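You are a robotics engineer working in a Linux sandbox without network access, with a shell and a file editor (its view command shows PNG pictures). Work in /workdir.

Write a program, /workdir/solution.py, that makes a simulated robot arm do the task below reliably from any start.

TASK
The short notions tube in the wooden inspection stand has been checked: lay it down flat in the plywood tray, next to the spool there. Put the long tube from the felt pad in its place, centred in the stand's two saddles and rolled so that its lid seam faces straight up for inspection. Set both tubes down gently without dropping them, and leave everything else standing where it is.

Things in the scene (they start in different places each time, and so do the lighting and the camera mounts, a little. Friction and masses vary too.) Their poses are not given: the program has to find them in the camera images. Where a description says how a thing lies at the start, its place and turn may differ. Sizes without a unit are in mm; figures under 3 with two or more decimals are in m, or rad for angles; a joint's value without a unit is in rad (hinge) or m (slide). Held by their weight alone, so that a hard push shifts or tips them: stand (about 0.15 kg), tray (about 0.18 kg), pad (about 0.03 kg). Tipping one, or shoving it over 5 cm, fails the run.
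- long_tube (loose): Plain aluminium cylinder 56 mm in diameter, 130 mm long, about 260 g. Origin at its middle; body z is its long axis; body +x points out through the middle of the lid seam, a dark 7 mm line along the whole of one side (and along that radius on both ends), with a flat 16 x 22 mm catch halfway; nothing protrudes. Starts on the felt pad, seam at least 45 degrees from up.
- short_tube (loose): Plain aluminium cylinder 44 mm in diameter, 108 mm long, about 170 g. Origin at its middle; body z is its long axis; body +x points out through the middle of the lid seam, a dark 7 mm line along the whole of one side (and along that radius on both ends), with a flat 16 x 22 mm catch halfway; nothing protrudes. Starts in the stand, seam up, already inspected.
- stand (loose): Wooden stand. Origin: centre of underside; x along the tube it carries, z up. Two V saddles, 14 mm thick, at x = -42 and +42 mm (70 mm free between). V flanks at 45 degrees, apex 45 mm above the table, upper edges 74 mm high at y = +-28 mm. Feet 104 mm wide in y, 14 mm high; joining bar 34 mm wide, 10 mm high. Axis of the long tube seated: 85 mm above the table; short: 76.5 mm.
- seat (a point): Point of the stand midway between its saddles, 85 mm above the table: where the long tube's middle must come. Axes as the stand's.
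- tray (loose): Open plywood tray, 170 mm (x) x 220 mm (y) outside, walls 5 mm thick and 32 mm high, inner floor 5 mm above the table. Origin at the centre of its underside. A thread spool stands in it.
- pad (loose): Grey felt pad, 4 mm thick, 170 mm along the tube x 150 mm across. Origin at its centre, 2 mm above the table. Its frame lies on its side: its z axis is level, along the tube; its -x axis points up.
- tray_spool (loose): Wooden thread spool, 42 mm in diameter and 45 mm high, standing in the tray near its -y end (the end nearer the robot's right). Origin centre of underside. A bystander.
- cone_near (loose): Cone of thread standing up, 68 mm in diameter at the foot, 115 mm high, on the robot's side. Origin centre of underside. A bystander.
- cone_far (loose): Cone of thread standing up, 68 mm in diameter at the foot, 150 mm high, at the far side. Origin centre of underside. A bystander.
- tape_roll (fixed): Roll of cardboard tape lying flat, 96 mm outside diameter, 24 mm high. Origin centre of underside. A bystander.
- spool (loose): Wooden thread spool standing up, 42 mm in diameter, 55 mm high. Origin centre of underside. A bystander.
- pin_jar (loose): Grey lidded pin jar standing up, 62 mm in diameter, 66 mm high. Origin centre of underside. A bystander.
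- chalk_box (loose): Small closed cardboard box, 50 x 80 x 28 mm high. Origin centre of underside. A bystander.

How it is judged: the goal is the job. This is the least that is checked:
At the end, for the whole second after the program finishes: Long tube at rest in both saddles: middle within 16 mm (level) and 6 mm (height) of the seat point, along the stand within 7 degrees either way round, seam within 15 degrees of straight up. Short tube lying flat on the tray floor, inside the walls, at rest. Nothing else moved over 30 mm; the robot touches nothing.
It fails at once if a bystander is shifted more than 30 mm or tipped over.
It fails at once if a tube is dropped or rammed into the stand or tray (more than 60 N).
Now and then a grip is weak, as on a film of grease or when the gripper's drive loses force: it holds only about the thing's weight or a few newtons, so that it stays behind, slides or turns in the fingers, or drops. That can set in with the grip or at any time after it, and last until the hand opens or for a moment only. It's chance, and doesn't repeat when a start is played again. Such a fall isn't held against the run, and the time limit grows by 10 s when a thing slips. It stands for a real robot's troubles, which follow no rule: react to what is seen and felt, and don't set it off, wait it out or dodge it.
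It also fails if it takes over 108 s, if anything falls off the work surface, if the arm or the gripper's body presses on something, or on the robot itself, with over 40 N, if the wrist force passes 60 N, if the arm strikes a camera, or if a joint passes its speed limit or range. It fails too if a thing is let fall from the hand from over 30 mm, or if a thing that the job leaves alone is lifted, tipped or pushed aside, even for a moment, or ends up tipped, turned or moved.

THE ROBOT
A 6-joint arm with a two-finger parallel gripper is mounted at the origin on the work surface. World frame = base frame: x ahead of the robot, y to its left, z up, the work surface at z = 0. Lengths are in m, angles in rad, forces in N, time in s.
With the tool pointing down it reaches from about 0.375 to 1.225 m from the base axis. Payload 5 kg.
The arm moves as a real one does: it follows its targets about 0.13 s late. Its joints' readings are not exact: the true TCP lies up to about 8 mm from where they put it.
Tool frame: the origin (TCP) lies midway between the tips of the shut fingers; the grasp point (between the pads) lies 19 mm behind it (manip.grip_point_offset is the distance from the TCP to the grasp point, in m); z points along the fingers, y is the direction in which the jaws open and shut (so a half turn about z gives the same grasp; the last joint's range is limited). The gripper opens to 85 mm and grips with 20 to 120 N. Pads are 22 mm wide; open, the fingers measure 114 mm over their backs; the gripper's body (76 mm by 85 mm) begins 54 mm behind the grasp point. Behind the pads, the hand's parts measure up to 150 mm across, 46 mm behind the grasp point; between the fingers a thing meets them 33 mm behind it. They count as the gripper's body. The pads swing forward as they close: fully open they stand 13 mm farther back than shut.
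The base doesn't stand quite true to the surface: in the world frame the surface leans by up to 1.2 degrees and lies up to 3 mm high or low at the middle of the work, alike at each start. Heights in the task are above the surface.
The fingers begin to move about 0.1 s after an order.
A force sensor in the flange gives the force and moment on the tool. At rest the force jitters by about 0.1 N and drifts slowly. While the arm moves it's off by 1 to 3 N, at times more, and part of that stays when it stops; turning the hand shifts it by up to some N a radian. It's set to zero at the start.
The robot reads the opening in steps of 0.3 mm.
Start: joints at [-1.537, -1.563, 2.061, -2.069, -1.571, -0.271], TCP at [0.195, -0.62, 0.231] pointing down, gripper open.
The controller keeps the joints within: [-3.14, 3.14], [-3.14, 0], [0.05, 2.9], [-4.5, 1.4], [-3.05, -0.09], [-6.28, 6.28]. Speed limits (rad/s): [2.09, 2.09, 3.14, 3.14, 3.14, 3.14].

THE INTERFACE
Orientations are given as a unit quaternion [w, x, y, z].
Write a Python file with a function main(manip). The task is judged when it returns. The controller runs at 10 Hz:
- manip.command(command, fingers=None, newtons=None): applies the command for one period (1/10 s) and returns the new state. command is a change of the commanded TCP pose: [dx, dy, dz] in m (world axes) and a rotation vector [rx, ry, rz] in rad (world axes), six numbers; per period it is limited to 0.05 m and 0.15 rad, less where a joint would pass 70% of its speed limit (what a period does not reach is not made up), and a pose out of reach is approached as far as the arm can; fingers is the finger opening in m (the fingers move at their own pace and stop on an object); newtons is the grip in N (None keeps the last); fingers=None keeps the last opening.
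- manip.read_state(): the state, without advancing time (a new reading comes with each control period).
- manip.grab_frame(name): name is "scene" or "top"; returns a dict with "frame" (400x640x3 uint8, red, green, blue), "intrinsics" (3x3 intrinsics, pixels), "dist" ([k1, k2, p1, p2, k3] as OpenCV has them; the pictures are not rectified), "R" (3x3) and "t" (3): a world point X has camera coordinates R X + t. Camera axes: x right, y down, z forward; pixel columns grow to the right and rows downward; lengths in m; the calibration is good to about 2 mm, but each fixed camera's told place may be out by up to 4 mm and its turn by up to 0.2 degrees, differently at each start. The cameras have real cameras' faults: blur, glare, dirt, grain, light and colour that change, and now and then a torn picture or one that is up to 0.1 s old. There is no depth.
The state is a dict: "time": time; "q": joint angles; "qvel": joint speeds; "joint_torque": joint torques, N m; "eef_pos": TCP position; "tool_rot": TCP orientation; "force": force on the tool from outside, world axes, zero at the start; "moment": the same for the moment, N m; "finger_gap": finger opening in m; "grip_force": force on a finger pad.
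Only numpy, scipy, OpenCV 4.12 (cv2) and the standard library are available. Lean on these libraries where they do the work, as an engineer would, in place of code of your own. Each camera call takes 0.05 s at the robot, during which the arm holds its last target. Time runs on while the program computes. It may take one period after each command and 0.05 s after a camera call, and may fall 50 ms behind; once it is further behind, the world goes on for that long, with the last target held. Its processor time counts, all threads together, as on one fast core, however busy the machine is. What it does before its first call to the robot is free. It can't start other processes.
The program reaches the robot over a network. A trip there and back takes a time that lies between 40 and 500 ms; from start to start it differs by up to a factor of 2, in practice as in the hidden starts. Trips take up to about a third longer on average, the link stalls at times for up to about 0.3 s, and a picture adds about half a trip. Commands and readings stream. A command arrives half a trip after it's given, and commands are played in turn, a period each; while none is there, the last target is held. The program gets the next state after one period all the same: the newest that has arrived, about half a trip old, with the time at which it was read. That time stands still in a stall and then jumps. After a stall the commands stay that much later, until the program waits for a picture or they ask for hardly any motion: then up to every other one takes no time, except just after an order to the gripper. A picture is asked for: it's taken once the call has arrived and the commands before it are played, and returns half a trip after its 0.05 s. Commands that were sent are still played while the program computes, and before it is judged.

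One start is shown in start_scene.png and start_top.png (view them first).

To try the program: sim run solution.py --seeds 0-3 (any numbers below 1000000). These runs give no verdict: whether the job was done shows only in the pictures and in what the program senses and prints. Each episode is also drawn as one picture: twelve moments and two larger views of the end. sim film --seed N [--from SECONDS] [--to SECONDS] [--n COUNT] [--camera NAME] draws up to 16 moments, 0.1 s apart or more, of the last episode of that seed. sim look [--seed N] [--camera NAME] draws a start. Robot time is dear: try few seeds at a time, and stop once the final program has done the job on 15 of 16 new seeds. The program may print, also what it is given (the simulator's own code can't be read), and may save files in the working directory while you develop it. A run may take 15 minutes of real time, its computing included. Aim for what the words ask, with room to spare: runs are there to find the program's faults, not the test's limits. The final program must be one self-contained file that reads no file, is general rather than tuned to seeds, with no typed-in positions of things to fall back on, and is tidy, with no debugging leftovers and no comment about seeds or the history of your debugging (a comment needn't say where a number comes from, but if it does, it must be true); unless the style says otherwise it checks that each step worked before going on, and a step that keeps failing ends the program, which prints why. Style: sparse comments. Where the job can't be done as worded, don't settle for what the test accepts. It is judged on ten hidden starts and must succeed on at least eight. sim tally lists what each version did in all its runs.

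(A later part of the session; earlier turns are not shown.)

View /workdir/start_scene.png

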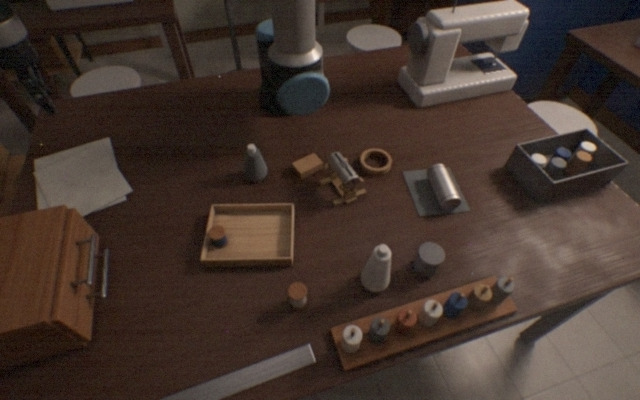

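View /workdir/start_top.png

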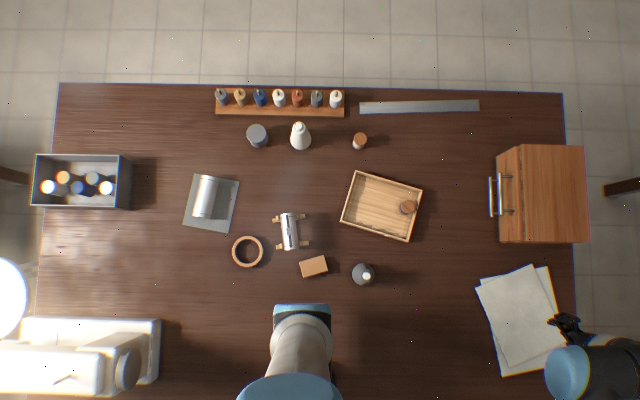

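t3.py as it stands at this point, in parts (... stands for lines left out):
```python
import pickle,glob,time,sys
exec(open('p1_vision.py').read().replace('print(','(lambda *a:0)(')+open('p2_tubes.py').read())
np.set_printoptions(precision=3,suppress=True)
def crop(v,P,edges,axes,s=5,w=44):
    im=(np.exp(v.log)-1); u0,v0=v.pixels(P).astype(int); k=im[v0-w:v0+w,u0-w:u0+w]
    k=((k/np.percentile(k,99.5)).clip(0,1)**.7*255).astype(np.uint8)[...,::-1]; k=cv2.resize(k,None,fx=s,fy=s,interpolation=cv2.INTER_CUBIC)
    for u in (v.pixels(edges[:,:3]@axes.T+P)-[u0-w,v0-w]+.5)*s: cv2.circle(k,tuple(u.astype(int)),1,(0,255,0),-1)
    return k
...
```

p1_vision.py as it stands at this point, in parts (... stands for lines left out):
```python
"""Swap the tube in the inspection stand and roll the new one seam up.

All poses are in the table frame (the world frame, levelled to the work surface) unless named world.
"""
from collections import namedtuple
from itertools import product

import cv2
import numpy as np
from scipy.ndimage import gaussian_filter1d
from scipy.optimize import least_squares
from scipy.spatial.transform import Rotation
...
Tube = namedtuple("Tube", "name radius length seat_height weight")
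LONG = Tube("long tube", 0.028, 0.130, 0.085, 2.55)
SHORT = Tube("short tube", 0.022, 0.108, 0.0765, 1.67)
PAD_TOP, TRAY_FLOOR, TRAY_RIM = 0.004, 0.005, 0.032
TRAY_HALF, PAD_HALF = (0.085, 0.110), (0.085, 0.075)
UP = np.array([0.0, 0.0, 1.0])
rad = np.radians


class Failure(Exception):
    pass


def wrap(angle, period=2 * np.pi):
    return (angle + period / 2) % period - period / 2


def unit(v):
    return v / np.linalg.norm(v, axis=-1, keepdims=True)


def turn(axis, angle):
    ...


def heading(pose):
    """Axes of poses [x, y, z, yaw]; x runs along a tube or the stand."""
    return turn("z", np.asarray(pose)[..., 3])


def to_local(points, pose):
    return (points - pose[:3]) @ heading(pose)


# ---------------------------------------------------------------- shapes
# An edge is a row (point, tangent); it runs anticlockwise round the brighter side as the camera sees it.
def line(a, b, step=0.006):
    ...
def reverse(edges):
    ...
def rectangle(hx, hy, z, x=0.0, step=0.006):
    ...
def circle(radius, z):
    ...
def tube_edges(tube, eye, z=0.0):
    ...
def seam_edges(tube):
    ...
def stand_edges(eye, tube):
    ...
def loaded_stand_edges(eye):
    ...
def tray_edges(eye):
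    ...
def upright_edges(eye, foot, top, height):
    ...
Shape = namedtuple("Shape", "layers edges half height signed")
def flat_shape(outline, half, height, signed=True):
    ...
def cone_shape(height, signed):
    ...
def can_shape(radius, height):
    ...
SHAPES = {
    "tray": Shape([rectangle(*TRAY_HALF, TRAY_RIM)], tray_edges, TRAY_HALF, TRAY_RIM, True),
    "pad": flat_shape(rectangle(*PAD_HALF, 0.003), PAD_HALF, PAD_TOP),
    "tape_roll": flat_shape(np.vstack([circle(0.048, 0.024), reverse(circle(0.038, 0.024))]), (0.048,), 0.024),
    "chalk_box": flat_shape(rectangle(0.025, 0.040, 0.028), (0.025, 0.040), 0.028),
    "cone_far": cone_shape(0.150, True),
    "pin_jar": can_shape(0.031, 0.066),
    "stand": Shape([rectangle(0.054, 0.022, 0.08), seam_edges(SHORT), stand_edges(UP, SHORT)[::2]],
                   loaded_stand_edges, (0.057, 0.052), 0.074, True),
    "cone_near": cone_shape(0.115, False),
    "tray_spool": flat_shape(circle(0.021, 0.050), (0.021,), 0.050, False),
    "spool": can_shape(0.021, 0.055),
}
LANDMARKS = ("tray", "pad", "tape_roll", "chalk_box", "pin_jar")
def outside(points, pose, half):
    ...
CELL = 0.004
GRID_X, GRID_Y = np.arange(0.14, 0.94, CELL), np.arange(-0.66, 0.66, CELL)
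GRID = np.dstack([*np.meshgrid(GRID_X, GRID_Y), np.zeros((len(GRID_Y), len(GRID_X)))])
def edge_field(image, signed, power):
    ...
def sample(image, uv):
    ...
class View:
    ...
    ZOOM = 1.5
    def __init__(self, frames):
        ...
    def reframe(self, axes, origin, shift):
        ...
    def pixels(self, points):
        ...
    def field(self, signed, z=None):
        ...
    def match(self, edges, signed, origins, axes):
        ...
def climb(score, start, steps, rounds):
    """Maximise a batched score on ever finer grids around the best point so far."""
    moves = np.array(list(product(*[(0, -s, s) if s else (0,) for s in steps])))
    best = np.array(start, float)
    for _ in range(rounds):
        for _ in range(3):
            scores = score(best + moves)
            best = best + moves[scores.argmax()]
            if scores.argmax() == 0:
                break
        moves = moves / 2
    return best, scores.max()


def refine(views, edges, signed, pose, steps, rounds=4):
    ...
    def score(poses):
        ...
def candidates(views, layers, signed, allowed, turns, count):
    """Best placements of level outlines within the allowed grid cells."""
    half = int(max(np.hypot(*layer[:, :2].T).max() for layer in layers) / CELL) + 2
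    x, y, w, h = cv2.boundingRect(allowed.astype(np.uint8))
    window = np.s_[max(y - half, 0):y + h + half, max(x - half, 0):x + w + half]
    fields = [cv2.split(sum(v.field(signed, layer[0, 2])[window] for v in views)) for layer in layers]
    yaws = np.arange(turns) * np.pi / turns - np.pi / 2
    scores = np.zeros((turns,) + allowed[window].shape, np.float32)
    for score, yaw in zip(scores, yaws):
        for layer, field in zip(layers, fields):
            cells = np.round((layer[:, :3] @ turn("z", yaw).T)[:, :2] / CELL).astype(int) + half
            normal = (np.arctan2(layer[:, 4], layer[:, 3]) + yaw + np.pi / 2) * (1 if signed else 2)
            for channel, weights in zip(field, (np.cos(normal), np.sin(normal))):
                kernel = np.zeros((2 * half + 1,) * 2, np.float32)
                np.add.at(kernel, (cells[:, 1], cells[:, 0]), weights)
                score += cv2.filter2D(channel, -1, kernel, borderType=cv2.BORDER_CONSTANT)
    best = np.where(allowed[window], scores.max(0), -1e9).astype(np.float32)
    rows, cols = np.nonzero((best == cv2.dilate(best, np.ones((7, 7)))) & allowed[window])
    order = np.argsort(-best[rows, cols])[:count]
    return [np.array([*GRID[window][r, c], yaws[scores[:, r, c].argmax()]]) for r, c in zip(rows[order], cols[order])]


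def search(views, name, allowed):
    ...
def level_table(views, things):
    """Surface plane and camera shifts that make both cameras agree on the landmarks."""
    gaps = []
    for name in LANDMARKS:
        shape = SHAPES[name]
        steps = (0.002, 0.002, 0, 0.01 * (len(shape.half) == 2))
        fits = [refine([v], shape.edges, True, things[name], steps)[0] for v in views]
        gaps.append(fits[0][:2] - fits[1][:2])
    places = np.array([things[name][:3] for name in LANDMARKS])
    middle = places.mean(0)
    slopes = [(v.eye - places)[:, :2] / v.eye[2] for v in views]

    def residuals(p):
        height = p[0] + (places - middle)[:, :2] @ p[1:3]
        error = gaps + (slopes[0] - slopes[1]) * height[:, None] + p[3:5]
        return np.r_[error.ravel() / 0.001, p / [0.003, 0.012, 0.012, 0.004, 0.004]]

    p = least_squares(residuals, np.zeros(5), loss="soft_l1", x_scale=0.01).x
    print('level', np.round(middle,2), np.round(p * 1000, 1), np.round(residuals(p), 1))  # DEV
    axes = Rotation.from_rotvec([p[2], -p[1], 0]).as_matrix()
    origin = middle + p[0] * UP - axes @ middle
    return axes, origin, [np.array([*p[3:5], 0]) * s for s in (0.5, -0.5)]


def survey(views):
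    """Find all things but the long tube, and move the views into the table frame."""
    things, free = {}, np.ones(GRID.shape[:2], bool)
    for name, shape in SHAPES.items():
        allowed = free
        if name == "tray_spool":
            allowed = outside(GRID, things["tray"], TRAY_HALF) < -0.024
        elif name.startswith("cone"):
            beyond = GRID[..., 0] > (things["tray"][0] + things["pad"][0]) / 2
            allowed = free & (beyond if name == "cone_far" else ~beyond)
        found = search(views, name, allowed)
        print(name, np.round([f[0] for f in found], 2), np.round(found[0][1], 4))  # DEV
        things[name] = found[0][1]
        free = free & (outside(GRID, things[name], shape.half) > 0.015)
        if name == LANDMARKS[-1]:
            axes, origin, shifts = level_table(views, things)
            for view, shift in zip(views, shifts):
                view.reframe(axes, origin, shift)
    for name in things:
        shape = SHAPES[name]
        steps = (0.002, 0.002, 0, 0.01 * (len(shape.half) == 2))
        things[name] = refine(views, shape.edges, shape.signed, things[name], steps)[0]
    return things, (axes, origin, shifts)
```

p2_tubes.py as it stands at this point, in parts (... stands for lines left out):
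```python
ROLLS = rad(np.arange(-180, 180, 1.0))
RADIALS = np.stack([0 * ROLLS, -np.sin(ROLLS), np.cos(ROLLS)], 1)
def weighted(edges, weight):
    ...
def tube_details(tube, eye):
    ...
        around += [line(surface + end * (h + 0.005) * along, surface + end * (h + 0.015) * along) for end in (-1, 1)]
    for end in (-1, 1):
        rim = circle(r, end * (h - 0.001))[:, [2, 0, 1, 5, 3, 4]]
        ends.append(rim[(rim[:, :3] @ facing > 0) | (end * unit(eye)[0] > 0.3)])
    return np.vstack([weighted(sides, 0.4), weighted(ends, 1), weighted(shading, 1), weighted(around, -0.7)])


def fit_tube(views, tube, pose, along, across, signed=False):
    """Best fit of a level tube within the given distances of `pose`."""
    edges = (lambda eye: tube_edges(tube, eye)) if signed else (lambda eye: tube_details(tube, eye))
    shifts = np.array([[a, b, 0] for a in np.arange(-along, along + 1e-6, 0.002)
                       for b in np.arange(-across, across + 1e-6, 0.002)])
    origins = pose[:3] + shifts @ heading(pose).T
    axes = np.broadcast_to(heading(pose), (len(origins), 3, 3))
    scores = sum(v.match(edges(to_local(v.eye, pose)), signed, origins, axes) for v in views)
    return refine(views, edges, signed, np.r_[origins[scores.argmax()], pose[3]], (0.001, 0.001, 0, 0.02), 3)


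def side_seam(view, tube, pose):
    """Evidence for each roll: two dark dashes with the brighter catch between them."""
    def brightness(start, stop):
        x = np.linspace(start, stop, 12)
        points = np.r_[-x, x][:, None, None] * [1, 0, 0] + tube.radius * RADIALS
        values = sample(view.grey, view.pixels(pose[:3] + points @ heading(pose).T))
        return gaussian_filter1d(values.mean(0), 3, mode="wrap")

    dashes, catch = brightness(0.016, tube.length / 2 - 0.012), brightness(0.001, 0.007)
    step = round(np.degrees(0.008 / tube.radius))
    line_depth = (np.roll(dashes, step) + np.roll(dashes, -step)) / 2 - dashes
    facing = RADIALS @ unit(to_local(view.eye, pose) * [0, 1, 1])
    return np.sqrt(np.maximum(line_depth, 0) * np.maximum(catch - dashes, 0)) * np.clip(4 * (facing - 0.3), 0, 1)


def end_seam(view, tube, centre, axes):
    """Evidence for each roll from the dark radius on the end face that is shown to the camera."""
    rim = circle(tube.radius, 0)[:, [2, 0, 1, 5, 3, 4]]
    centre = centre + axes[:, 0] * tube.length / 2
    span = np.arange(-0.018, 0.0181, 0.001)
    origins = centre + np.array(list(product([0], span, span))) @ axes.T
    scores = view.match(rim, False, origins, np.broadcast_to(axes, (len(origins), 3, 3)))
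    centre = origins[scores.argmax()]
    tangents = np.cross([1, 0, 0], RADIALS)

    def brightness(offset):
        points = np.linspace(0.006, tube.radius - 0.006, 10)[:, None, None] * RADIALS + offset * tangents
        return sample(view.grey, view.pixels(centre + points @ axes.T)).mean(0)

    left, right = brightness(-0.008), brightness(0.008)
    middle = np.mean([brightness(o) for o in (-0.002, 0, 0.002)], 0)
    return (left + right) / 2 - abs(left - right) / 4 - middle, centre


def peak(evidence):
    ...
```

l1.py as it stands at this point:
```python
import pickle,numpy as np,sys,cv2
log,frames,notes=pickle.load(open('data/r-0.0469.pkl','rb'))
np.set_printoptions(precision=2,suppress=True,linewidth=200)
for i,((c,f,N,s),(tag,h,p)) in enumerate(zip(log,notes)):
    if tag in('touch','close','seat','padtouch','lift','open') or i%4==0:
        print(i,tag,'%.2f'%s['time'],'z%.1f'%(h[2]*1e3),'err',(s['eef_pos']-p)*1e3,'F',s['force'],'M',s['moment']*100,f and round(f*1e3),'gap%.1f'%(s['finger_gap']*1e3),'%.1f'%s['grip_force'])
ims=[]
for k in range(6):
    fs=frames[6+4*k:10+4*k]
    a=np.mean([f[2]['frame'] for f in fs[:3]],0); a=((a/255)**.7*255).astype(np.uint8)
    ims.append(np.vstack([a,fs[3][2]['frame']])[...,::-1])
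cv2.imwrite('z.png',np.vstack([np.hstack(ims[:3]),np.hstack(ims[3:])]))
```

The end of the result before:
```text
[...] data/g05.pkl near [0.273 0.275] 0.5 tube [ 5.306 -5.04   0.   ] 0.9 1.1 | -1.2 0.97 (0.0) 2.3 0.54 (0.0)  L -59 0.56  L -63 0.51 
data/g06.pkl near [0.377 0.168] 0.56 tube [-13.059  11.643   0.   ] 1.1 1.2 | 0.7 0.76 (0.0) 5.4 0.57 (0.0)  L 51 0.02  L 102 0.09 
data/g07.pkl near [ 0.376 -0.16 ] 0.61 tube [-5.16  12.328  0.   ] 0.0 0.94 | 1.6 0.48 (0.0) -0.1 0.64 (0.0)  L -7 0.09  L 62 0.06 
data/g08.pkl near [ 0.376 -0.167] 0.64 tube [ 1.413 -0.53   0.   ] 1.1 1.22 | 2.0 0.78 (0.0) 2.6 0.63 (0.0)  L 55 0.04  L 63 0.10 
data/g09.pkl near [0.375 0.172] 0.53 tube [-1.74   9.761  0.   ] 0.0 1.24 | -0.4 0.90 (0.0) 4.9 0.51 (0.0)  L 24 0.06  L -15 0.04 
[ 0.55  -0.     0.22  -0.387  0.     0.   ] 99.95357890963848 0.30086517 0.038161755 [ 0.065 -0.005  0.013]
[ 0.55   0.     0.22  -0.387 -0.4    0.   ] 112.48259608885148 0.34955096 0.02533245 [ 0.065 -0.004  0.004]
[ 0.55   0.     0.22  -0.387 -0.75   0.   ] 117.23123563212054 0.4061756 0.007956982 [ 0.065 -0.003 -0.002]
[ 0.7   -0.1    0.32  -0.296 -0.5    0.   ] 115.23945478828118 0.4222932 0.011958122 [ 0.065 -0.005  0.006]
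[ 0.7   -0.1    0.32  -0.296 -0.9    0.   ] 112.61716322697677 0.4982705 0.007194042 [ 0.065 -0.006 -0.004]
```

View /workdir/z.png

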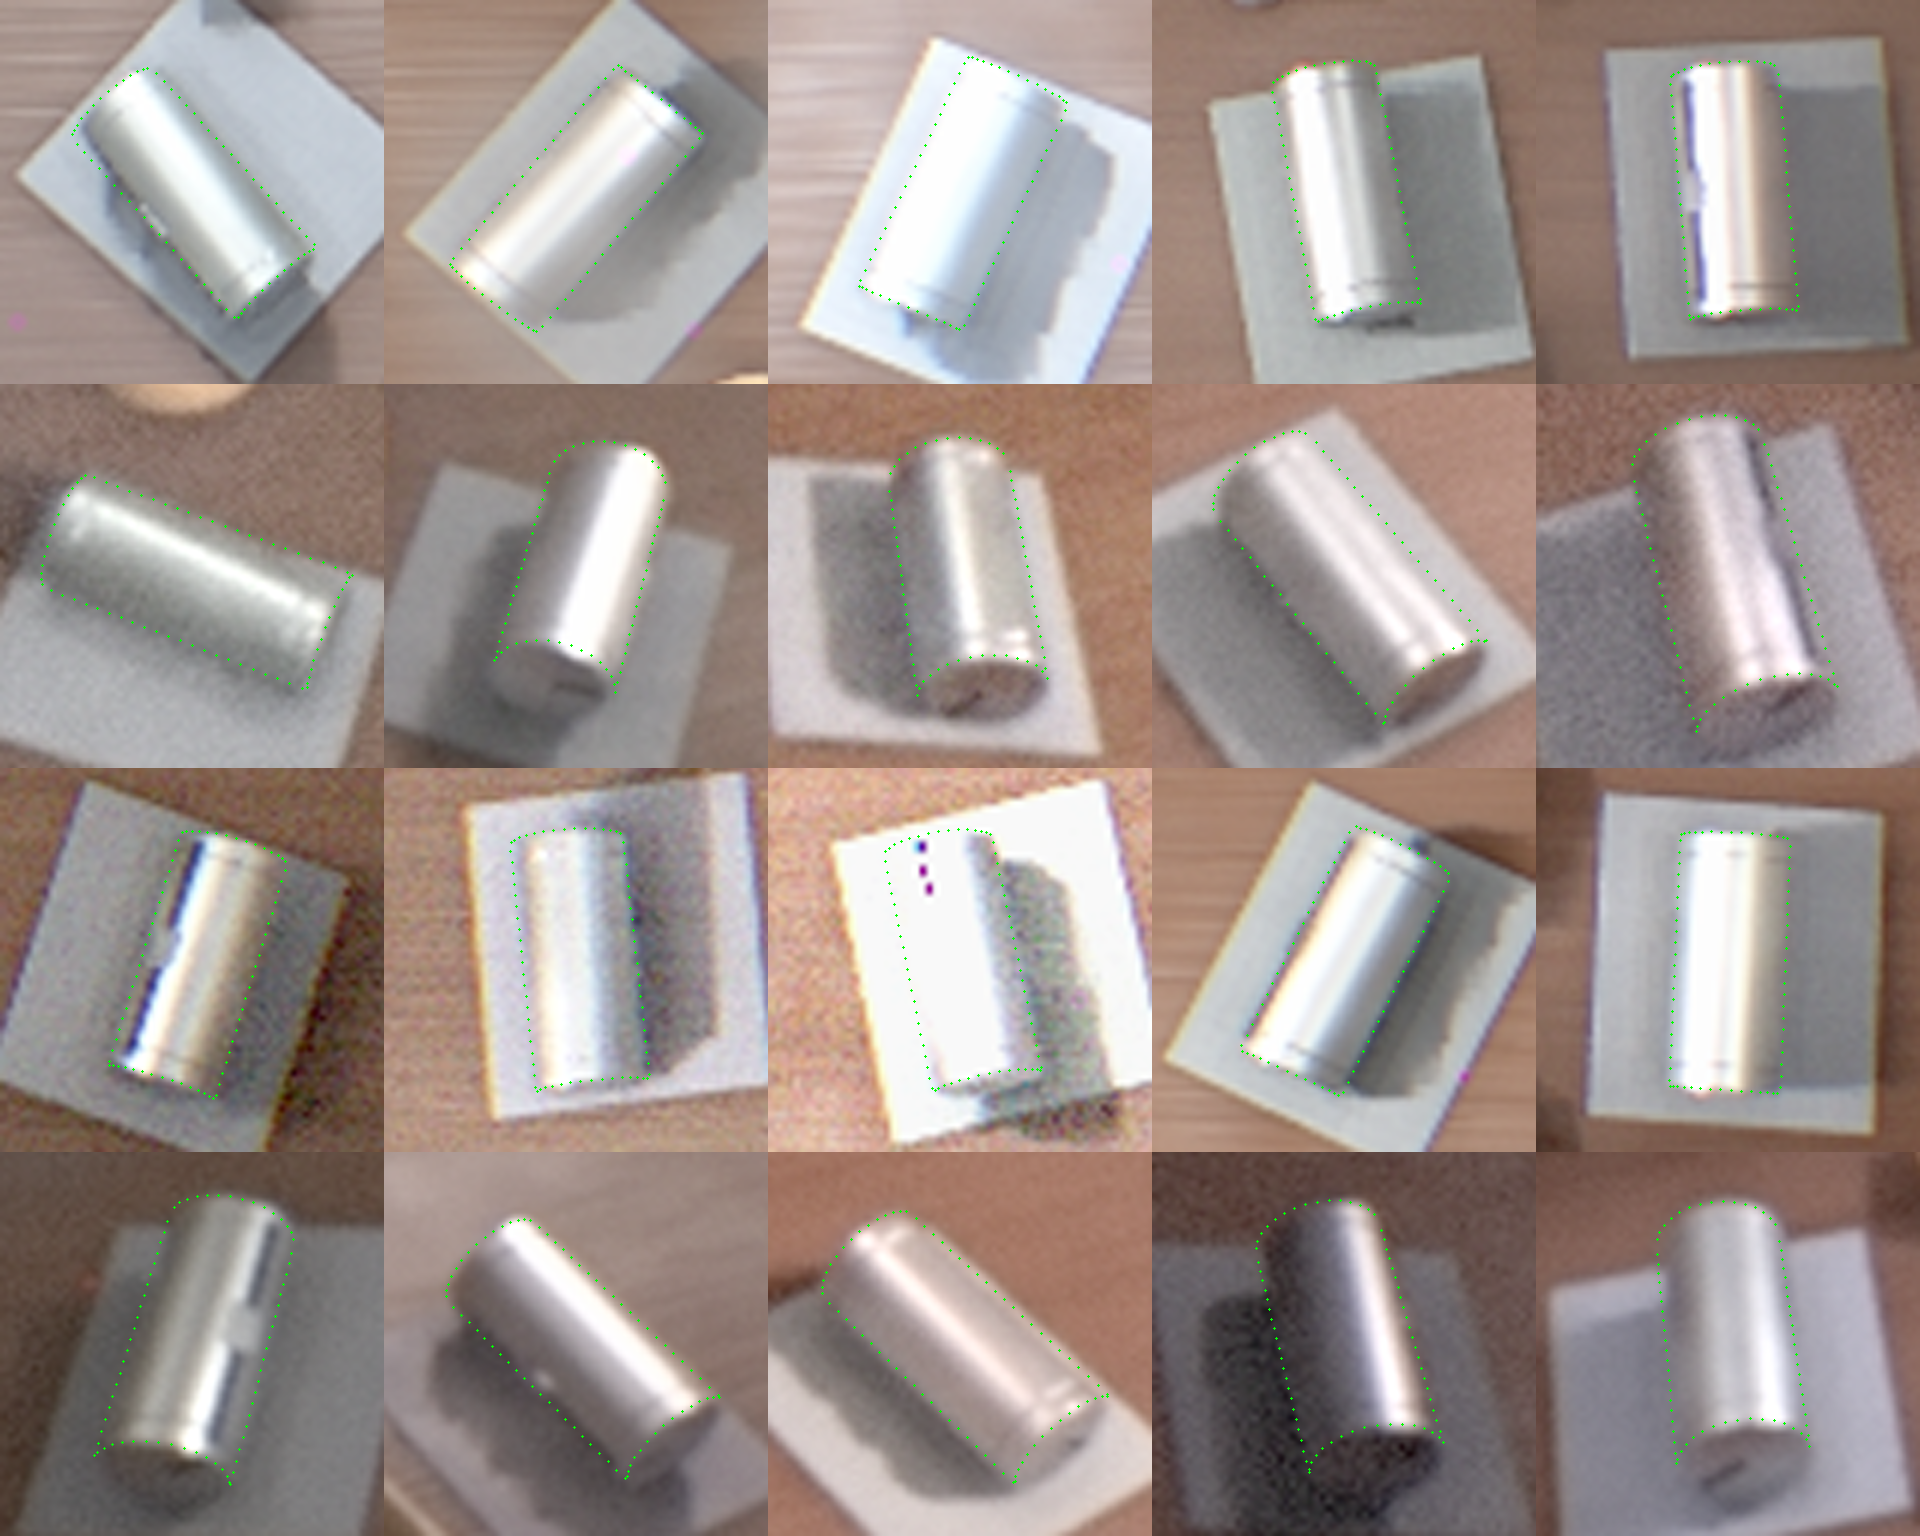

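```bash
cd /workdir; python3 - <<'E'
s=open('p1_vision.py').read()
a=s.index('def turn('); b=s.index('def to_local')
s=s[:a]+'''def make_pose(x=0.0, y=0.0, z=0.0, yaw=0.0, pitch=0.0, roll=0.0):
    """x runs along a tube or the stand; with no pitch and roll the hand points straight down."""
    return np.array([x, y, z, yaw, pitch, roll])


def heading(pose):
    return Rotation.from_euler("ZYX", pose[..., 3:]).as_matrix()


def moved(pose, x=0.0, y=0.0, z=0.0):
    """The pose shifted along its own axes."""
    return np.r_[pose[:3] + heading(pose) @ [x, y, z], pose[3:]]


'''+s[b:]
s=s.replace('class Failure(Exception):\n    pass\n','class Failure(Exception):\n    pass\n\n\nclass Mishap(Exception):\n    """A step went wrong in a way that a new look and another try may mend."""\n')
s=s.replace("for s in steps])))","for s in (*steps, 0, 0)[:6]])))")
s=s.replace('''            cells = np.round((layer[:, :3] @ turn("z", yaw).T)''','''            cells = np.round((layer[:, :3] @ heading(make_pose(yaw=yaw)).T)''')
s=s.replace("np.add.at(kernel, (cells[:, 1], cells[:, 0]), weights)","np.add.at(kernel, (cells[:, 1], cells[:, 0]), weights * (layer[:, 6] if layer.shape[1] > 6 else 1))")
s=s.replace("np.array([*GRID[window][r, c], yaws[scores[:, r, c].argmax()]])","make_pose(*GRID[window][r, c], yaws[scores[:, r, c].argmax()])")
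s=s.replace('''        print(name, np.round([f[0] for f in found], 2), np.round(found[0][1], 4))  # DEV
        things[name] = found[0][1]
''','''        if found[0][0] < (0.6 if name in ("tray", "pad", "stand") else 0.3):
            raise Failure(f"cannot find the {name}")
        things[name] = found[0][1]
        if name not in ("tray", "pad", "stand", "tray_spool"):
            lookalikes += [(name, pose) for score, pose in found[1:] if score > 0.85 * found[0][0]]
''').replace("things, free = {}, np.ones","things, lookalikes, free = {}, [], np.ones").replace("return things, (axes, origin, shifts)","return things, lookalikes, (axes, origin, shifts)")
s=s.replace("    print('level', np.round(middle,2), np.round(p * 1000, 1), np.round(residuals(p), 1))  # DEV\n","")
open('p1_vision.py','w').write(s)
s=open('p2_tubes.py').read()
a=s.index('def fit_tube'); b=s.index('def side_seam')
s=s[:a]+'''def fit_tube(views, tube, pose, along, across, turn=0.0):
    """Best fit of a level tube within the given distances and turn of `pose`."""
    def span(limit, step):
        return np.linspace(-limit, limit, 2 * round(limit / step) + 1)

    changes = np.array(list(product(span(along, 0.003), span(across, 0.003), [0], span(turn, 0.08), [0], [0])))
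    poses = pose + np.c_[changes[:, :3] @ heading(pose).T, changes[:, 3:]]
    axes = heading(poses)
    scores = sum(v.match(tube_details(tube, to_local(v.eye, pose)), False, poses[:, :3], axes) for v in views)
    return refine(views, partial(tube_details, tube), False, poses[scores.argmax()], (0.001, 0.001, 0, 0.02), 3)


def find_stray(views, first_views, tube, allowed):
    """Pose and score of the most tube-like thing that was not there at the start."""
    details = partial(tube_details, tube)
    layer = details(UP)
    layer[:, 2] = tube.radius + 0.01
    found = []
    for pose in candidates(views[:1], [layer], False, allowed, 18, 14):
        rays = [pose[:3] + layer[0, 2] * UP - views[0].eye]
        for z in np.arange(tube.radius + 0.002, 0.1, 0.016):
            start = np.r_[views[0].eye + rays[0] * (z - views[0].eye[2]) / rays[0][2], pose[3:]]
            fit, score = refine(views, details, False, start, (0.004, 0.004, 0, 0.06), 1)
            before = np.mean([v.match(details(to_local(v.eye, fit)), False, fit[None, :3], heading(fit[None]))
                              for v in first_views])
            found.append((score - max(before, 0), fit))
    score, pose = max(found, key=lambda f: f[0])
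    leaning, leaning_score = refine(views, details, False, pose, (0.002, 0.002, 0.003, 0.03, 0.08), 3)
    level, level_score = refine(views, details, False, np.r_[pose[:2], tube.radius + 0.002, pose[3:]],
                                (0.003, 0.003, 0, 0.03), 3)
    return (leaning if leaning_score > level_score + 0.1 else level), score


'''+s[b:]
s=s.replace('''sample(view.grey, view.pixels(centre + points @ axes.T)).mean(0)''','''sample(view.grey, view.pixels(centre + points @ axes.T)).mean(0)''').replace("- middle, centre","- middle")
s=s.replace("def end_seam(view, tube, centre, axes):","def end_seam(view, tube, pose):").replace("    centre = centre + axes[:, 0] * tube.length / 2\n","    axes, centre = heading(pose), moved(pose, tube.length / 2)[:3]\n")
open('p2_tubes.py','w').write(s)
s=open('p1_vision.py').read().replace("from itertools","from functools import partial\nfrom itertools"); open('p1_vision.py','w').write(s)
E
cat > p3_arm.py <<'E'


# ---------------------------------------------------------------- arm
# A hand pose is the pose of the middle of a tube in the grip, DEPTH behind the TCP.

PERIOD = 0.1
DEPTH = 0.016
MAX_GAP, GRIP = 0.085, 35
DOWN = np.diag([1.0, -1.0, -1.0])
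SHOULDER, UPPER_ARM, FOREARM, WRIST_1, WRIST_2, TOOL = 0.1807, 0.6127, 0.57155, 0.17415, 0.11985, 0.289
JOINT_SPEEDS = 0.55 * np.array([2.09, 2.09, 3.14, 3.14, 3.14, 3.14])
FAST, NEAR, CREEP, TURN_SPEED = 0.35, 0.10, 0.005, 1.0

# Upright prism; the surface beyond the cleared work area counts as built over.
Block = namedtuple("Block", "pose half height")
SURROUNDINGS = [Block(make_pose(0.5, y), (1.0, 0.5), 0.16) for y in (-1.05, 1.05)] + [
    Block(make_pose(1.33), (0.5, 1.0), 0.12), Block(make_pose(), (0.13,), 0.30)]


def kinematics(poses):
    """Joint angles and the arm's links, as (start, end, radius), for hand poses."""
    axes = heading(poses)
    back = axes[:, :, 2]
    wrist2 = poses[:, :3] + (TOOL - DEPTH) * back
    reach = np.hypot(*wrist2[:, :2].T)
    q1 = np.arctan2(wrist2[:, 1], wrist2[:, 0]) - np.arcsin(np.minimum(WRIST_1 / reach, 1))
    ahead = np.stack([np.cos(q1), np.sin(q1), 0 * q1], 1)
    left = np.cross(UP, ahead)
    outward = unit(np.cross(left, back))
    wrist1 = wrist2 - WRIST_2 * outward
    u, v = (wrist1 * ahead).sum(1), wrist1[:, 2] - SHOULDER
    q3 = np.arccos(np.clip((u * u + v * v - UPPER_ARM ** 2 - FOREARM ** 2) / (2 * UPPER_ARM * FOREARM), -1, 1))
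    q2 = -np.arctan2(v, u) - np.arctan2(FOREARM * np.sin(q3), UPPER_ARM + FOREARM * np.cos(q3))
    q4 = np.arctan2(-outward[:, 2], (outward * ahead).sum(1)) - np.pi / 2 - q2 - q3
    q5 = -np.arccos(-(left * back).sum(1))
    q6 = np.arctan2((axes[:, :, 1] * outward).sum(1), (axes[:, :, 0] * outward).sum(1))
    shoulder = SHOULDER * UP + WRIST_1 * left
    elbow = shoulder + UPPER_ARM * (np.cos(q2)[:, None] * ahead - np.sin(q2)[:, None] * UP)
    links = [(shoulder, elbow, 0.07), (elbow - 0.135 * left, wrist1 - 0.135 * left, 0.05),
             (wrist1 - 0.15 * left, wrist1 + 0.02 * left, 0.053), (wrist1, wrist2, 0.05),
             (wrist2 + 0.02 * back, poses[:, :3] + 0.10 * back, 0.05)]
    return np.stack([q1, q2, q3, q4, q5, q6], 1), links


def spheres(poses, gap, tube=None):
    """Spheres that fill the arm, the hand and a carried tube: centres, radii, and which poses are in reach."""
    q, links = kinematics(poses)
    hand = [(0, s * y, z, r) for s in (-1, 1) for y, z, r in (
        (gap / 2 + 0.005, 0.002, 0.011), (gap / 2 + 0.005, 0.016, 0.011), (gap / 2 + 0.009, 0.032, 0.015),
        (0.035 + gap / 4, 0.050, 0.019), (0.042, 0.072, 0.022))]
    hand += [(x, y, 0.078, 0.024) for x in (-0.016, 0.016) for y in (-0.02, 0.02)]
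    if tube:
        hand += [(x * (tube.length / 2 - 0.015), 0, 0, tube.radius + 0.002) for x in np.linspace(-1, 1, 5)]
    hand = np.array(hand)
    centres, radii = [poses[:, None, :3] + hand[:, :3] @ heading(poses).transpose(0, 2, 1)], [hand[:, 3]]
    for start, end, radius in links:
        share = np.linspace(0, 1, 2 + int(np.linalg.norm(end[0] - start[0]) / 0.05))[:, None]
        centres.append(start[:, None] + share * (end - start)[:, None])
        radii.append(np.full(len(share), radius))
    reachable = (q[:, 2] > 0.3) & (q[:, 2] < 2.68) & (abs(q[:, 3] + 1.55) < 2.75) & (abs(q[:, 4] + 1.57) < 1.3)
    return np.concatenate(centres, 1), np.concatenate(radii), reachable


def clearance(poses, blocks, gap, tube=None):
    """Least distance from the robot to the blocks for each pose; negative where it collides or cannot reach."""
    centres, radii, reachable = spheres(np.array(poses), gap, tube)
    least = np.full(len(centres), np.inf)
    for block in blocks:
        level, above = outside(centres, block.pose, block.half), centres[..., 2] - block.height
        distance = np.hypot(np.maximum(level, 0), np.maximum(above, 0)) + np.minimum(np.maximum(level, above), 0)
        least = np.minimum(least, (distance - radii).min(1))
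    return np.where(reachable, least, -1.0)


def sight(poses, eyes, points):
    """How far the robot keeps from the lines of sight, for each pose."""
    centres, radii, _ = spheres(poses, MAX_GAP)
    return np.min([(np.linalg.norm(np.cross(centres - point, unit(eye - point)), axis=-1) - radii).min(1)
                   for eye in eyes for point in points], 0)


def trajectory(start, legs):
    """Smoothed poses, one for each period, along straight legs given as (pose, speed)."""
    poses, times = [start], [0.0]
    for goal, speed in legs:
        points = np.linspace(poses[-1], goal, 9)
        change = points[1] - points[0]
        joints = abs(wrap(np.diff(kinematics(points)[0], axis=0))) / JOINT_SPEEDS
        least = max(np.linalg.norm(change[:3]) / speed, np.linalg.norm(change[3:]) / TURN_SPEED, 1e-4)
        poses += list(points[1:])
        times += list(times[-1] + np.cumsum(np.maximum(joints.max(1), least)))
    ticks = np.arange(-3, np.ceil(times[-1] / PERIOD) + 5) * PERIOD
    return np.stack([np.convolve(np.interp(ticks, times, column), np.array([1, 2, 2, 2, 1]) / 8, "valid")
                     for column in np.array(poses).T], 1)


class Arm:
    def __init__(self, manip, axes, origin):
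        self.manip, self.axes, self.origin = manip, axes, origin
        self.bias = np.zeros(3)
        self.gap, self.newtons, self.held = MAX_GAP, GRIP, None
        self.state = manip.read_state()
        self.resync()

    def resync(self):
        self.target = self.state["eef_pos"], Rotation.from_quat(self.state["tool_rot"], scalar_first=True)
        self.pose = self.measured()

    def measured(self):
        axes = self.axes.T @ Rotation.from_quat(self.state["tool_rot"], scalar_first=True).as_matrix() @ DOWN
        place = (self.state["eef_pos"] - self.origin) @ self.axes - self.bias + DEPTH * axes[:, 2]
        return np.r_[place, Rotation.from_matrix(axes).as_euler("ZYX")]

    def correct(self, error):
        """Take in that a thing was felt `error` away from where the cameras put it."""
        self.bias = self.bias + error
        self.pose = np.r_[self.pose[:3] - error, self.pose[3:]]

    def force(self):
        return self.state["force"] @ self.axes

    def step(self, pose):
        axes = heading(pose)
        place = self.origin + self.axes @ (pose[:3] + self.bias - DEPTH * axes[:, 2])
        turn = Rotation.from_matrix(self.axes @ axes @ DOWN)
        change = np.r_[place - self.target[0], (turn * self.target[1].inv()).as_rotvec()]
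        self.state = self.manip.command(change, fingers=self.gap, newtons=self.newtons)
        self.pose, self.target = np.array(pose), (place, turn)
        if self.held and self.state["finger_gap"] < 2 * self.held.radius - 0.008:
            raise Mishap(f"the {self.held.name} slipped from the fingers")

    def wait(self, periods):
        for _ in range(periods):
            self.step(self.pose)

    def move(self, *legs):
        for pose in trajectory(self.pose, legs):
            self.step(pose)

    def settle(self, tolerance=0.0008):
        for _ in range(15):
            error = self.measured() - self.pose
            if np.linalg.norm(error[:3]) < tolerance and np.linalg.norm(wrap(error[3:])) < 0.01:
                return
            self.wait(1)
        goal = self.pose
        self.resync()
        self.move((goal, NEAR))
        self.wait(4)
        if np.linalg.norm((self.measured() - goal)[:3]) > 0.004:
            raise Mishap("the hand does not reach its target")

    def rest_force(self):
        self.settle()
        readings = []
        for _ in range(3):
            self.wait(1)
            readings.append(self.force())
        return np.mean(readings, 0)

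    def creep(self, direction, speed, sideways=0.0):
        """One slow step that never runs far ahead of the readings, whatever the link does."""
        lead = (self.pose - self.measured())[:3] @ direction
        self.step(self.pose + np.r_[direction * np.clip(0.45 * speed - lead, 0, speed * PERIOD) + sideways, 0, 0, 0])

    def lower(self, expected, weight, across=None):
        """Creep down until the weight is borne; give way along `across`. Returns the height of the contact."""
        zero = self.rest_force()
        while self.pose[2] > expected - 0.016:
            force, height = self.force() - zero, self.measured()[2]
            early = weight and height > expected + 0.006
            if force[2] > weight + (9 if early else 2):
                self.step(np.r_[self.pose[:2], height + 0.0003, self.pose[3:]])
                return height
            sideways = 0.0
            if across is not None:
                push = force @ across
                sideways = across * np.sign(push) * np.clip(0.001 * (abs(push) - 0.7), 0, CREEP * PERIOD)
            self.creep(-UP, CREEP, sideways)
        raise Mishap("felt nothing where there should be contact")

    def open(self, gap):
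        self.gap, self.held = gap, None
        for _ in range(15):
            self.wait(1)
            if self.state["finger_gap"] > gap - 0.006:
                return
        raise Failure("the fingers do not open")

    def grip(self, tube):
        for self.gap in np.arange(self.gap - 0.007, 2 * tube.radius - 0.008, -0.007):
            self.wait(1)
        self.gap, firm = 0.0, 0
        for _ in range(15):
            self.wait(1)
            if self.state["finger_gap"] < 2 * tube.radius - 0.008:
                break
            fits = self.state["finger_gap"] < 2 * tube.radius + 0.004
            firm = firm + 1 if fits and self.state["grip_force"] > GRIP / 2 else 0
            if firm == 2:
                self.held = tube
                return
        raise Mishap(f"no firm grip on the {tube.name}")

    def release(self):
        tube, self.held = self.held, None
        self.wait(2)
        for self.gap in 2 * tube.radius + np.array([-0.001, 0.001, 0.004]):
            self.wait(1)
        self.open(2 * tube.radius + 0.022)
E
cat > p4_job.py <<'E'


# ---------------------------------------------------------------- job

CAMERAS = ("top", "scene")
TIME_LIMIT, SLIP_TIME, ROLL_TIME = 108, 10, 17
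TILTS = rad(np.arange(-60, 61, 5))
BACK_OFF = 0.06
MAX_TRIES = 4


def raised(pose, height):
    return pose + make_pose(z=height)


def rolled(pose, roll):
    return np.r_[pose[:5], roll]


def blocks_of(name, pose):
    if name == "tray":
        return ([Block(moved(pose, x=s * 0.0825), (0.0025, 0.110), TRAY_RIM) for s in (-1, 1)]
                + [Block(moved(pose, y=s * 0.1075), (0.085, 0.0025), TRAY_RIM) for s in (-1, 1)])
    if name == "stand":
        return [Block(moved(pose, x=x), half, height) for x in (-0.042, 0.042)
                for half, height in (((0.007, 0.036), 0.074), ((0.008, 0.052), 0.014))]
    if name == "pad":
        return []
    shape = SHAPES[name]
    if name.startswith("cone"):
        return [Block(pose, shape.half, 0.5 * shape.height), Block(pose, (0.026,), shape.height)]
    return [Block(pose, shape.half, shape.height)]


class Job:
    def __init__(self, manip):
        self.manip = manip
        self.first_views = [View([manip.grab_frame(name) for _ in range(3)]) for name in CAMERAS]
        self.things, self.lookalikes, (self.axes, self.origin, self.shifts) = survey(self.first_views)
        self.tubes = {SHORT: self.seat(SHORT)}
        self.tubes[LONG], score = fit_tube(self.first_views, LONG, raised(self.things["pad"], PAD_TOP + LONG.radius),
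                                           0.024, 0.033, 0.16)
        if score < 0.6:
            raise Failure("cannot find the long tube on the pad")
        self.arm = Arm(manip, self.axes, self.origin)
        self.home = self.arm.pose
        self.deadline = TIME_LIMIT
        self.roll = np.pi
        note("things", {k: np.round(v[:4], 3).tolist() for k, v in self.things.items()}, len(self.lookalikes), np.round(self.tubes[LONG], 3), round(score, 2))  # DEV

    def seat(self, tube):
        return raised(self.things["stand"], tube.seat_height)

    def in_stand(self, tube):
        offset = to_local(self.tubes[tube][:3], self.seat(tube))
        turn = wrap(self.tubes[tube][3] - self.things["stand"][3], np.pi)
        return abs(offset[0]) < 0.03 and np.hypot(*offset[1:]) < 0.007 and abs(turn) < rad(6)

    def in_tray(self):
        pose = self.tubes[SHORT]
        ends = np.array([moved(pose, s * SHORT.length / 2)[:3] for s in (-1, 1)])
        inside = outside(ends, self.things["tray"], TRAY_HALF).max() < -0.003
        return inside and ends[:, 2].max() < TRAY_FLOOR + SHORT.radius + 0.008

    def blocks(self, ignore=None):
        blocks = [b for name, pose in [*self.things.items(), *self.lookalikes] for b in blocks_of(name, pose)]
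        for tube, pose in self.tubes.items():
            if tube not in (ignore, self.arm.held):
                blocks.append(Block(make_pose(*pose[:2], 0, pose[3]), (tube.length / 2, tube.radius),
                                    pose[2] + tube.radius + abs(np.sin(pose[4])) * tube.length / 2))
        return blocks + SURROUNDINGS

    def room(self, poses, gap=MAX_GAP, ignore=None):
        """Clearance at grip poses and on the way in to them."""
        poses = [moved(pose, z=back) for pose in poses for back in (0, BACK_OFF / 2, BACK_OFF)]
        return clearance(poses, self.blocks(ignore), gap).reshape(-1, 3).min(1)

    def travel(self, goal, before=(), after=()):
        """Go to `goal` over the lowest clear way, with optional legs to leave and to arrive by."""
        arm = self.arm
        start = before[-1][0] if before else arm.pose
        blocks, gap = self.blocks(), 2 * arm.held.radius if arm.held else MAX_GAP
        needed = min(0.025, clearance([start, goal], blocks, gap, arm.held).min() - 0.004)
        middle = (start + goal) / 2
        middle[:2] *= max(1, min(0.5, np.hypot(*start[:2]), np.hypot(*goal[:2])) / np.hypot(*middle[:2]))
        options = []
        for height in np.arange(min(start[2], goal[2]), 0.36, 0.025):
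            legs = [(np.r_[p[:2], max(p[2], height), p[3:]], FAST) for p in (start, middle, goal)] + [(goal, FAST)]
            options.append((clearance(trajectory(start, legs), blocks, gap, arm.held).min(), legs))
            if options[-1][0] >= needed:
                break
        room, legs = max(options, key=lambda o: o[0])
        if room < min(needed, 0.005):
            raise Failure("no clear way for the hand")
        arm.move(*before, *legs, *after)

    def view(self, camera, count):
        view = View([self.manip.grab_frame(CAMERAS[camera]) for _ in range(count)])
        view.reframe(self.axes, self.origin, self.shifts[camera])
        return view

    def leave(self):
        """The leg that takes the open hand off a tube."""
        return [(moved(self.arm.pose, z=BACK_OFF), 1.5 * NEAR)]

    def look(self, targets, then):
        """Take the hand off its tube and out of both cameras' way, not far from `then`, and take pictures."""
        before = self.leave()
        start = before[0][0]
        parks = np.array([make_pose(x, y, z, start[3], 0, roll) for x, y, z, roll in product(
            (0.42, 0.5, 0.58, 0.66), np.arange(-0.48, 0.49, 0.06), (0.15, 0.22), (0, start[5]))])
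        ends = [moved(pose, x)[:3] for pose in targets for x in (-0.05, 0.05)]
        free = sight(parks, [v.eye for v in self.first_views], ends)
        cost = sum(np.maximum(np.linalg.norm(parks[:, :3] - p[:3], axis=1) / FAST, abs(parks[:, 5] - p[5]) / TURN_SPEED)
                   for p in (start, then))
        cost += 200 * np.maximum(0.05 - free, 0) + 100 * (clearance(parks, self.blocks(), MAX_GAP) < 0.03)
        self.travel(parks[cost.argmin()], before)
        self.arm.wait(2)
        return [self.view(0, 2), self.view(1, 2)]

    def refit_stand(self, views, tube):
        stand, score = refine(views, lambda eye: stand_edges(eye, tube), True, self.things["stand"],
                              (0.003, 0.003, 0, 0.02))
        note("stand moved", np.round(to_local(stand[:3], self.things["stand"]) * 1e3, 1), np.degrees(stand[3] - self.things["stand"][3]).round(1), round(score, 2))  # DEV
        if score > 0.4:
            self.things["stand"] = stand

    def calibrate(self):
        """Feel the short tube from above and from the side, to tie the arm's readings to the cameras."""
        arm, seat = self.arm, self.seat(SHORT)
        top = raised(seat, SHORT.radius + DEPTH)
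        arm.gap = 0.0
        self.travel(raised(top, 0.04), after=[(raised(top, 0.013), NEAR)])
        arm.correct((arm.lower(top[2], 0) - top[2]) * UP)
        arm.move((raised(top, 0.008), NEAR))
        arm.open(2 * SHORT.radius + 0.028)
        arm.move((seat, NEAR))
        zero, across = arm.rest_force(), heading(seat)[:, 1]
        play = arm.state["finger_gap"] / 2 - SHORT.radius
        across = across if clearance([moved(seat, y=0.02), moved(seat, y=-0.02)], self.blocks(SHORT), arm.gap).argmax() == 0 else -across
        while arm.state["grip_force"] < 0.1 and (zero - arm.force()) @ across < 1.2:
            shift = (arm.pose - seat)[:3] @ across
            if shift > 2 * play + 0.003:
                raise Failure("cannot feel the short tube in the stand")
            arm.creep(across, 0.008)
        arm.correct(((arm.measured() - seat)[:3] @ across - play) * across)
        arm.move((seat, NEAR))
        note("bias", np.round(arm.bias * 1e3, 1))  # DEV

    def pick(self, tube):
        """Grip a tube where it lies, with the hand as nearly square to it as the things around allow."""
        arm, pose = self.arm, self.tubes[tube].copy()
        if abs(wrap(pose[3])) > np.pi / 2:
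            pose[3:5] = wrap(pose[3], np.pi), -pose[4]
        options = list(product((MAX_GAP, 2 * tube.radius + 0.016), (0, -0.012, 0.012), rad([0, -12, 12, -22, 22])))
        grips = [moved(rolled(pose, tilt), along) for _, along, tilt in options]
        rooms = np.r_[self.room(grips[:15], options[0][0], tube), self.room(grips[15:], options[15][0], tube)]
        best = np.argmax(np.minimum(rooms, 0.008) - 1e-5 * np.arange(len(options)))
        if rooms[best] < -0.002:
            raise Failure(f"no room for the fingers around the {tube.name}")
        arm.gap = options[best][0]
        self.travel(moved(grips[best], z=BACK_OFF), after=[(grips[best], NEAR)])
        arm.settle(0.002)
        arm.grip(tube)
        return options[best][1]

    def lift(self):
        """The leg that takes a gripped tube clear of where it lay."""
        return [(raised(self.arm.pose, 0.045), NEAR)]

    def tray_spot(self):
        tray = self.things["tray"]
        spool = to_local(self.things["tray_spool"][:3], tray)
        y = np.clip(spool[1] - np.sign(spool[1]) * 0.085, -0.045, 0.045)
        return moved(tray, 0, y, TRAY_FLOOR + SHORT.radius)

    def stow_short(self):
        arm = self.arm
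        if np.linalg.norm(arm.pose - self.tubes[SHORT]) < 0.005:
            along = 0
            arm.settle()
            arm.grip(SHORT)
        else:
            along = self.pick(SHORT)
        spot = self.tray_spot()
        goal = moved(spot, along)
        self.travel(raised(goal, 0.05), self.lift(), [(raised(goal, 0.011), 0.6 * NEAR)])
        z = arm.lower(spot[2], SHORT.weight)
        note("tray contact", round((z - spot[2]) * 1e3, 1))  # DEV
        arm.release()
        self.tubes[SHORT] = spot
        self.check_short(self.look([spot], raised(self.tubes[LONG], 0.1)))

    def check_short(self, views):
        self.tubes[SHORT], score = fit_tube(views, SHORT, self.tubes[SHORT], 0.012, 0.045, 0.08)
        note("short in tray", np.round(to_local(self.tubes[SHORT][:3], self.tray_spot()) * 1e3, 1), round(score, 2))  # DEV
        if score < 0.6 or not self.in_tray():
            raise Mishap("the short tube is not seen lying in the tray")

    def read_held_seam(self):
        """Show the held tube's end to the scene camera; returns the seam's roll from the hand's."""
        arm, start = self.arm, self.arm.pose
        yaw = np.arctan2(*(self.first_views[1].eye - start[:3])[1::-1])
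        shows = [make_pose(start[0] + d * np.cos(yaw), start[1] + d * np.sin(yaw), z, yaw, -0.5)
                 for z in (0.12, 0.16, 0.2, 0.25) for d in (0, 0.05, 0.1, 0.15)]
        rooms = clearance(shows, self.blocks(), 2 * LONG.radius, LONG)
        self.travel(shows[np.argmax(np.minimum(rooms, 0.03))], self.lift())
        arm.wait(2)
        roll, strength = peak(end_seam(self.view(1, 2), LONG, arm.pose))
        note("held seam", np.degrees(roll).round(1), round(strength, 2))  # DEV
        return roll if strength > 0.08 else np.pi

    def tilt_range(self):
        """The least and greatest roll of the hand that keep it clear of things at the stand."""
        rooms = self.room([rolled(self.seat(LONG), tilt) for tilt in TILTS], ignore=LONG)
        clear = rooms >= min(0.012, rooms.max() - 0.002)
        low = high = min(np.flatnonzero(clear), key=lambda i: abs(TILTS[i]))
        while low > 0 and clear[low - 1]:
            low -= 1
        while high + 1 < len(TILTS) and clear[high + 1]:
            high += 1
        note("tilts", np.degrees(TILTS[[low, high]]), np.round(rooms[::2] * 1e3))  # DEV
        return TILTS[low], TILTS[high]

    def set_in_stand(self):
        arm, seat = self.arm, self.seat(LONG)
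        z = arm.lower(seat[2], LONG.weight, heading(seat)[:, 1])
        note("seated", np.round(to_local(np.r_[arm.pose[:2], z], seat) * 1e3, 1), np.degrees(arm.pose[5]).round())  # DEV
        arm.release()
        self.tubes[LONG] = seat
        views = self.look([seat, self.tubes[SHORT]], raised(seat, 0.1))
        self.inspect(views)
        self.check_short(views)

    def inspect(self, views):
        """Measure where the long tube sits in the stand and where its seam is."""
        self.refit_stand(views, LONG)
        seat = self.seat(LONG)
        self.tubes[LONG], score = fit_tube(views, LONG, seat, 0.027, 0)
        note("long in stand", np.round(to_local(self.tubes[LONG][:3], seat) * 1e3, 1), np.degrees(self.tubes[LONG][3] - seat[3]).round(1), round(score, 2))  # DEV
        if score < 0.6 or not self.in_stand(LONG):
            raise Mishap("the long tube is not seen in the saddles")
        self.tubes[LONG] = moved(seat, to_local(self.tubes[LONG][:3], seat)[0])
        evidence = [side_seam(view, LONG, self.tubes[LONG]) for view in views]
        roll, strength = peak(1.3 * evidence[0] + 0.7 * evidence[1])
        note("seam expected", np.degrees(self.roll).round(1), "seen", np.degrees(roll).round(1), round(strength, 2), [(float(np.degrees(peak(e)[0]).round(1)), round(float(peak(e)[1]), 2)) for e in evidence])  # DEV
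        if strength > 0.25:
            self.roll = roll
        elif abs(self.roll) < rad(50):
            self.roll = np.pi

    def fetch_long(self):
        along = self.pick(LONG)
        seam = self.read_held_seam()
        low, high = self.tilt_range()
        if low - rad(3) <= -seam <= high + rad(3):
            tilt = np.clip(-seam, low, high)
        else:
            tilt = min((low, high), key=lambda t: abs(wrap(seam + t)))
            spare = (high - low) - abs(wrap(seam + tilt))
            tilt = np.clip(tilt - np.sign(tilt) * np.clip(spare / 2, 0, abs(tilt)), low, high)
        self.roll = wrap(seam + tilt)
        goal = moved(rolled(self.seat(LONG), tilt), along)
        self.travel(raised(goal, 0.05), after=[(raised(goal, 0.012), 0.6 * NEAR)])
        self.set_in_stand()

    def roll_long(self):
        """Take the tube with the hand tilted one way, lift it a little, and set it back tilted the other way."""
        arm, seat = self.arm, self.seat(LONG)
        low, high = self.tilt_range()
        change = np.clip(-self.roll, low - high, high - low)
        first = np.clip(-change / 2, low - min(change, 0), high - max(change, 0))
        along = np.clip(to_local(self.tubes[LONG][:3], seat)[0] / 2, -0.008, 0.008)
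        grip, goal = moved(rolled(seat, first), along), moved(rolled(seat, first + change), -along)
        arm.gap = 2 * LONG.radius + 0.024
        self.travel(moved(grip, z=BACK_OFF), after=[(raised(grip, 0.001), NEAR)])
        arm.settle(0.0015)
        arm.grip(LONG)
        self.roll = wrap(self.roll + change)
        arm.move((raised(grip, 0.014), 0.4 * NEAR), (raised(goal, 0.014), NEAR), (raised(goal, 0.008), 0.4 * NEAR))
        self.set_in_stand()

    def recover(self, tube):
        """Let go, move out of the pictures and find the tube again."""
        arm = self.arm
        if arm.held and arm.state["finger_gap"] > 2 * arm.held.radius - 0.008:
            raise Failure(f"stuck with the {arm.held.name} in the hand")
        if arm.held:
            self.deadline += SLIP_TIME
        arm.held, arm.gap = None, 2 * tube.radius + 0.024
        arm.wait(3)
        before = self.leave()
        self.tubes.pop(tube)
        self.travel(self.home, before)
        arm.wait(2)
        views = [self.view(0, 2), self.view(1, 2)]
        self.tubes[tube] = self.locate(views, tube)
        self.roll = np.pi
        if tube is LONG and self.in_stand(LONG):
            self.inspect(views)

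    def locate(self, views, tube):
        self.refit_stand(views, tube)
        places = [(self.seat(tube), 0.027, 0)]
        if tube is LONG:
            places.append((raised(self.things["pad"], PAD_TOP + LONG.radius), 0.024, 0.033, 0.16))
        allowed = np.ones(GRID.shape[:2], bool)
        for other, pose in self.tubes.items():
            allowed &= outside(GRID, make_pose(*pose[:2], 0, pose[3]), (other.length / 2, other.radius)) > 0.01
        fits = [fit_tube(views, tube, *place) for place in places] + [find_stray(views, self.first_views, tube, allowed)]
        note("locate", [(np.round(p, 3), round(s, 2)) for p, s in fits])  # DEV
        pose, score = max(fits, key=lambda f: f[1])
        if score < 0.55:
            raise Failure(f"cannot find the {tube.name} again")
        return pose

    def next_step(self):
        if not self.in_tray():
            return SHORT, self.stow_short
        if not self.in_stand(LONG):
            return LONG, self.fetch_long
        if abs(self.roll) > rad(5) or abs(to_local(self.tubes[LONG][:3], self.seat(LONG))[0]) > 0.005:
            return LONG, self.roll_long
        return None, None

    def run(self):
        self.calibrate()
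        mishaps = 0
        while True:
            tube, step = self.next_step()
            note("step", step and step.__name__)  # DEV
            if step is None:
                return
            if self.manip.read_state()["time"] > self.deadline - ROLL_TIME:
                raise Failure(f"no time left; the seam is {np.degrees(self.roll):.0f} degrees from up")
            try:
                step()
            except Mishap as mishap:
                print(mishap)
                mishaps += 1
                if mishaps == MAX_TRIES:
                    raise Failure("too many mishaps") from mishap
                self.recover(tube)


def main(manip):
    try:
        job = Job(manip)
        job.run()
        print(f"Done: the short tube is in the tray, the long tube's seam {np.degrees(job.roll):.0f} degrees from up.")
    except (Failure, Mishap) as failure:
        print(f"Stopped: {failure}")
E
cat >> rec.py <<'E'
NOTES=[]
_R=[]
_oi=_Rec.__init__
def _ni(s,m): _oi(s,m); _R.append(s)
_Rec.__init__=_ni
def note(*a):
    r=_R[0]; NOTES.append((len(r.log),len(r.frames),a)); print('%.1f'%r.m.read_state()['time'],*a)
E
cat > build.sh <<'E'
cat p1_vision.py p2_tubes.py p3_arm.py p4_job.py > all.py
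cat all.py rec.py > run.py
grep -v '# DEV' all.py > solution.py
E
sh build.sh; python3 - <<'E'
from solution import *
R=Rotation.from_quat([ 3.13730178e-05,  8.06263870e-01, -5.91556058e-01,  2.17961053e-05],scalar_first=True).as_matrix()@DOWN
print(kinematics(np.r_[0.19505152, -0.62004563,  0.23133207+DEPTH,Rotation.from_matrix(R).as_euler('ZYX')][None])[0])
import pickle
log,_,notes=pickle.load(open('data/r-0.0469.pkl','rb'))
for i in (304,344,368):
    s=log[i][3]; R=Rotation.from_quat(s['tool_rot'],scalar_first=True).as_matrix()@DOWN
    print(kinematics(np.r_[s['eef_pos']+DEPTH*R[:,2],Rotation.from_matrix(R).as_euler('ZYX')][None])[0],s['q'])
E
sim run run.py --seeds 6 | cut -c1-400
```

```text
[[-1.53725533 -1.56383518  2.0619353  -2.06897272 -1.57080086 -0.27128045]]
[[-0.32016629 -1.81944123  2.48801841 -2.65333149 -1.58484501  0.06711577]] [-0.31976505 -1.81912158  2.4880782  -2.65370573 -1.5850064   0.06748316]
[[-0.44970503 -1.61692299  2.39042925 -3.2517006  -1.44172582 -0.08433551]] [-0.44964393 -1.61676138  2.39155821 -3.25299604 -1.44177396 -0.08429757]
[[-0.76409445 -1.71734174  2.3784564  -1.8048647  -0.73817348 -0.57837572]] [-0.76526816 -1.71624869  2.37793998 -1.80426793 -0.73866024 -0.5799624 ]
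seed 6: ran (28.3 s, 1.11 s of it while the program computed)
  peaks (forces smoothed over 0.04 s; joint_speed as a share of its limit): {'wrist_N': 26.04, 'joint_speed': 0.28}
  printed:
    2.7 things {'tray': [0.596, 0.126, 0.0, 0.213], 'pad': [0.579, 0.356, 0.0, 0.14], 'tape_roll': [0.359, -0.143, 0.0, -1.571], 'chalk_box': [0.411, 0.022, 0.0, -0.002], 'cone_far': [0.761, 0.149, 0.0, -1.571], 'pin_jar': [0.765, 0.001, 0.0, -1.571], 'stand': [0.601, -0.277, 0.0, -0.091], 'cone_near': [0.378, 0.169, 0.0, -1.571], 'tray_spool': [0.586, 0.048, 0.0, -1.571], 'spool': [0.882, -0.076,
    15.8 bias [ 0.6  6.1 -3.8]
    15.8 step stow_short
    22.9 tray contact 0.6
    26.9 short in tray [8.7 2.1 0. ] 1.26
    26.9 step fetch_long
    Stopped: no room for the fingers around the long tube
    rec data/r-0.0469.pkl
seed 6 drawn, picture: /workdir/pics/film_12_6.png
1 run
```

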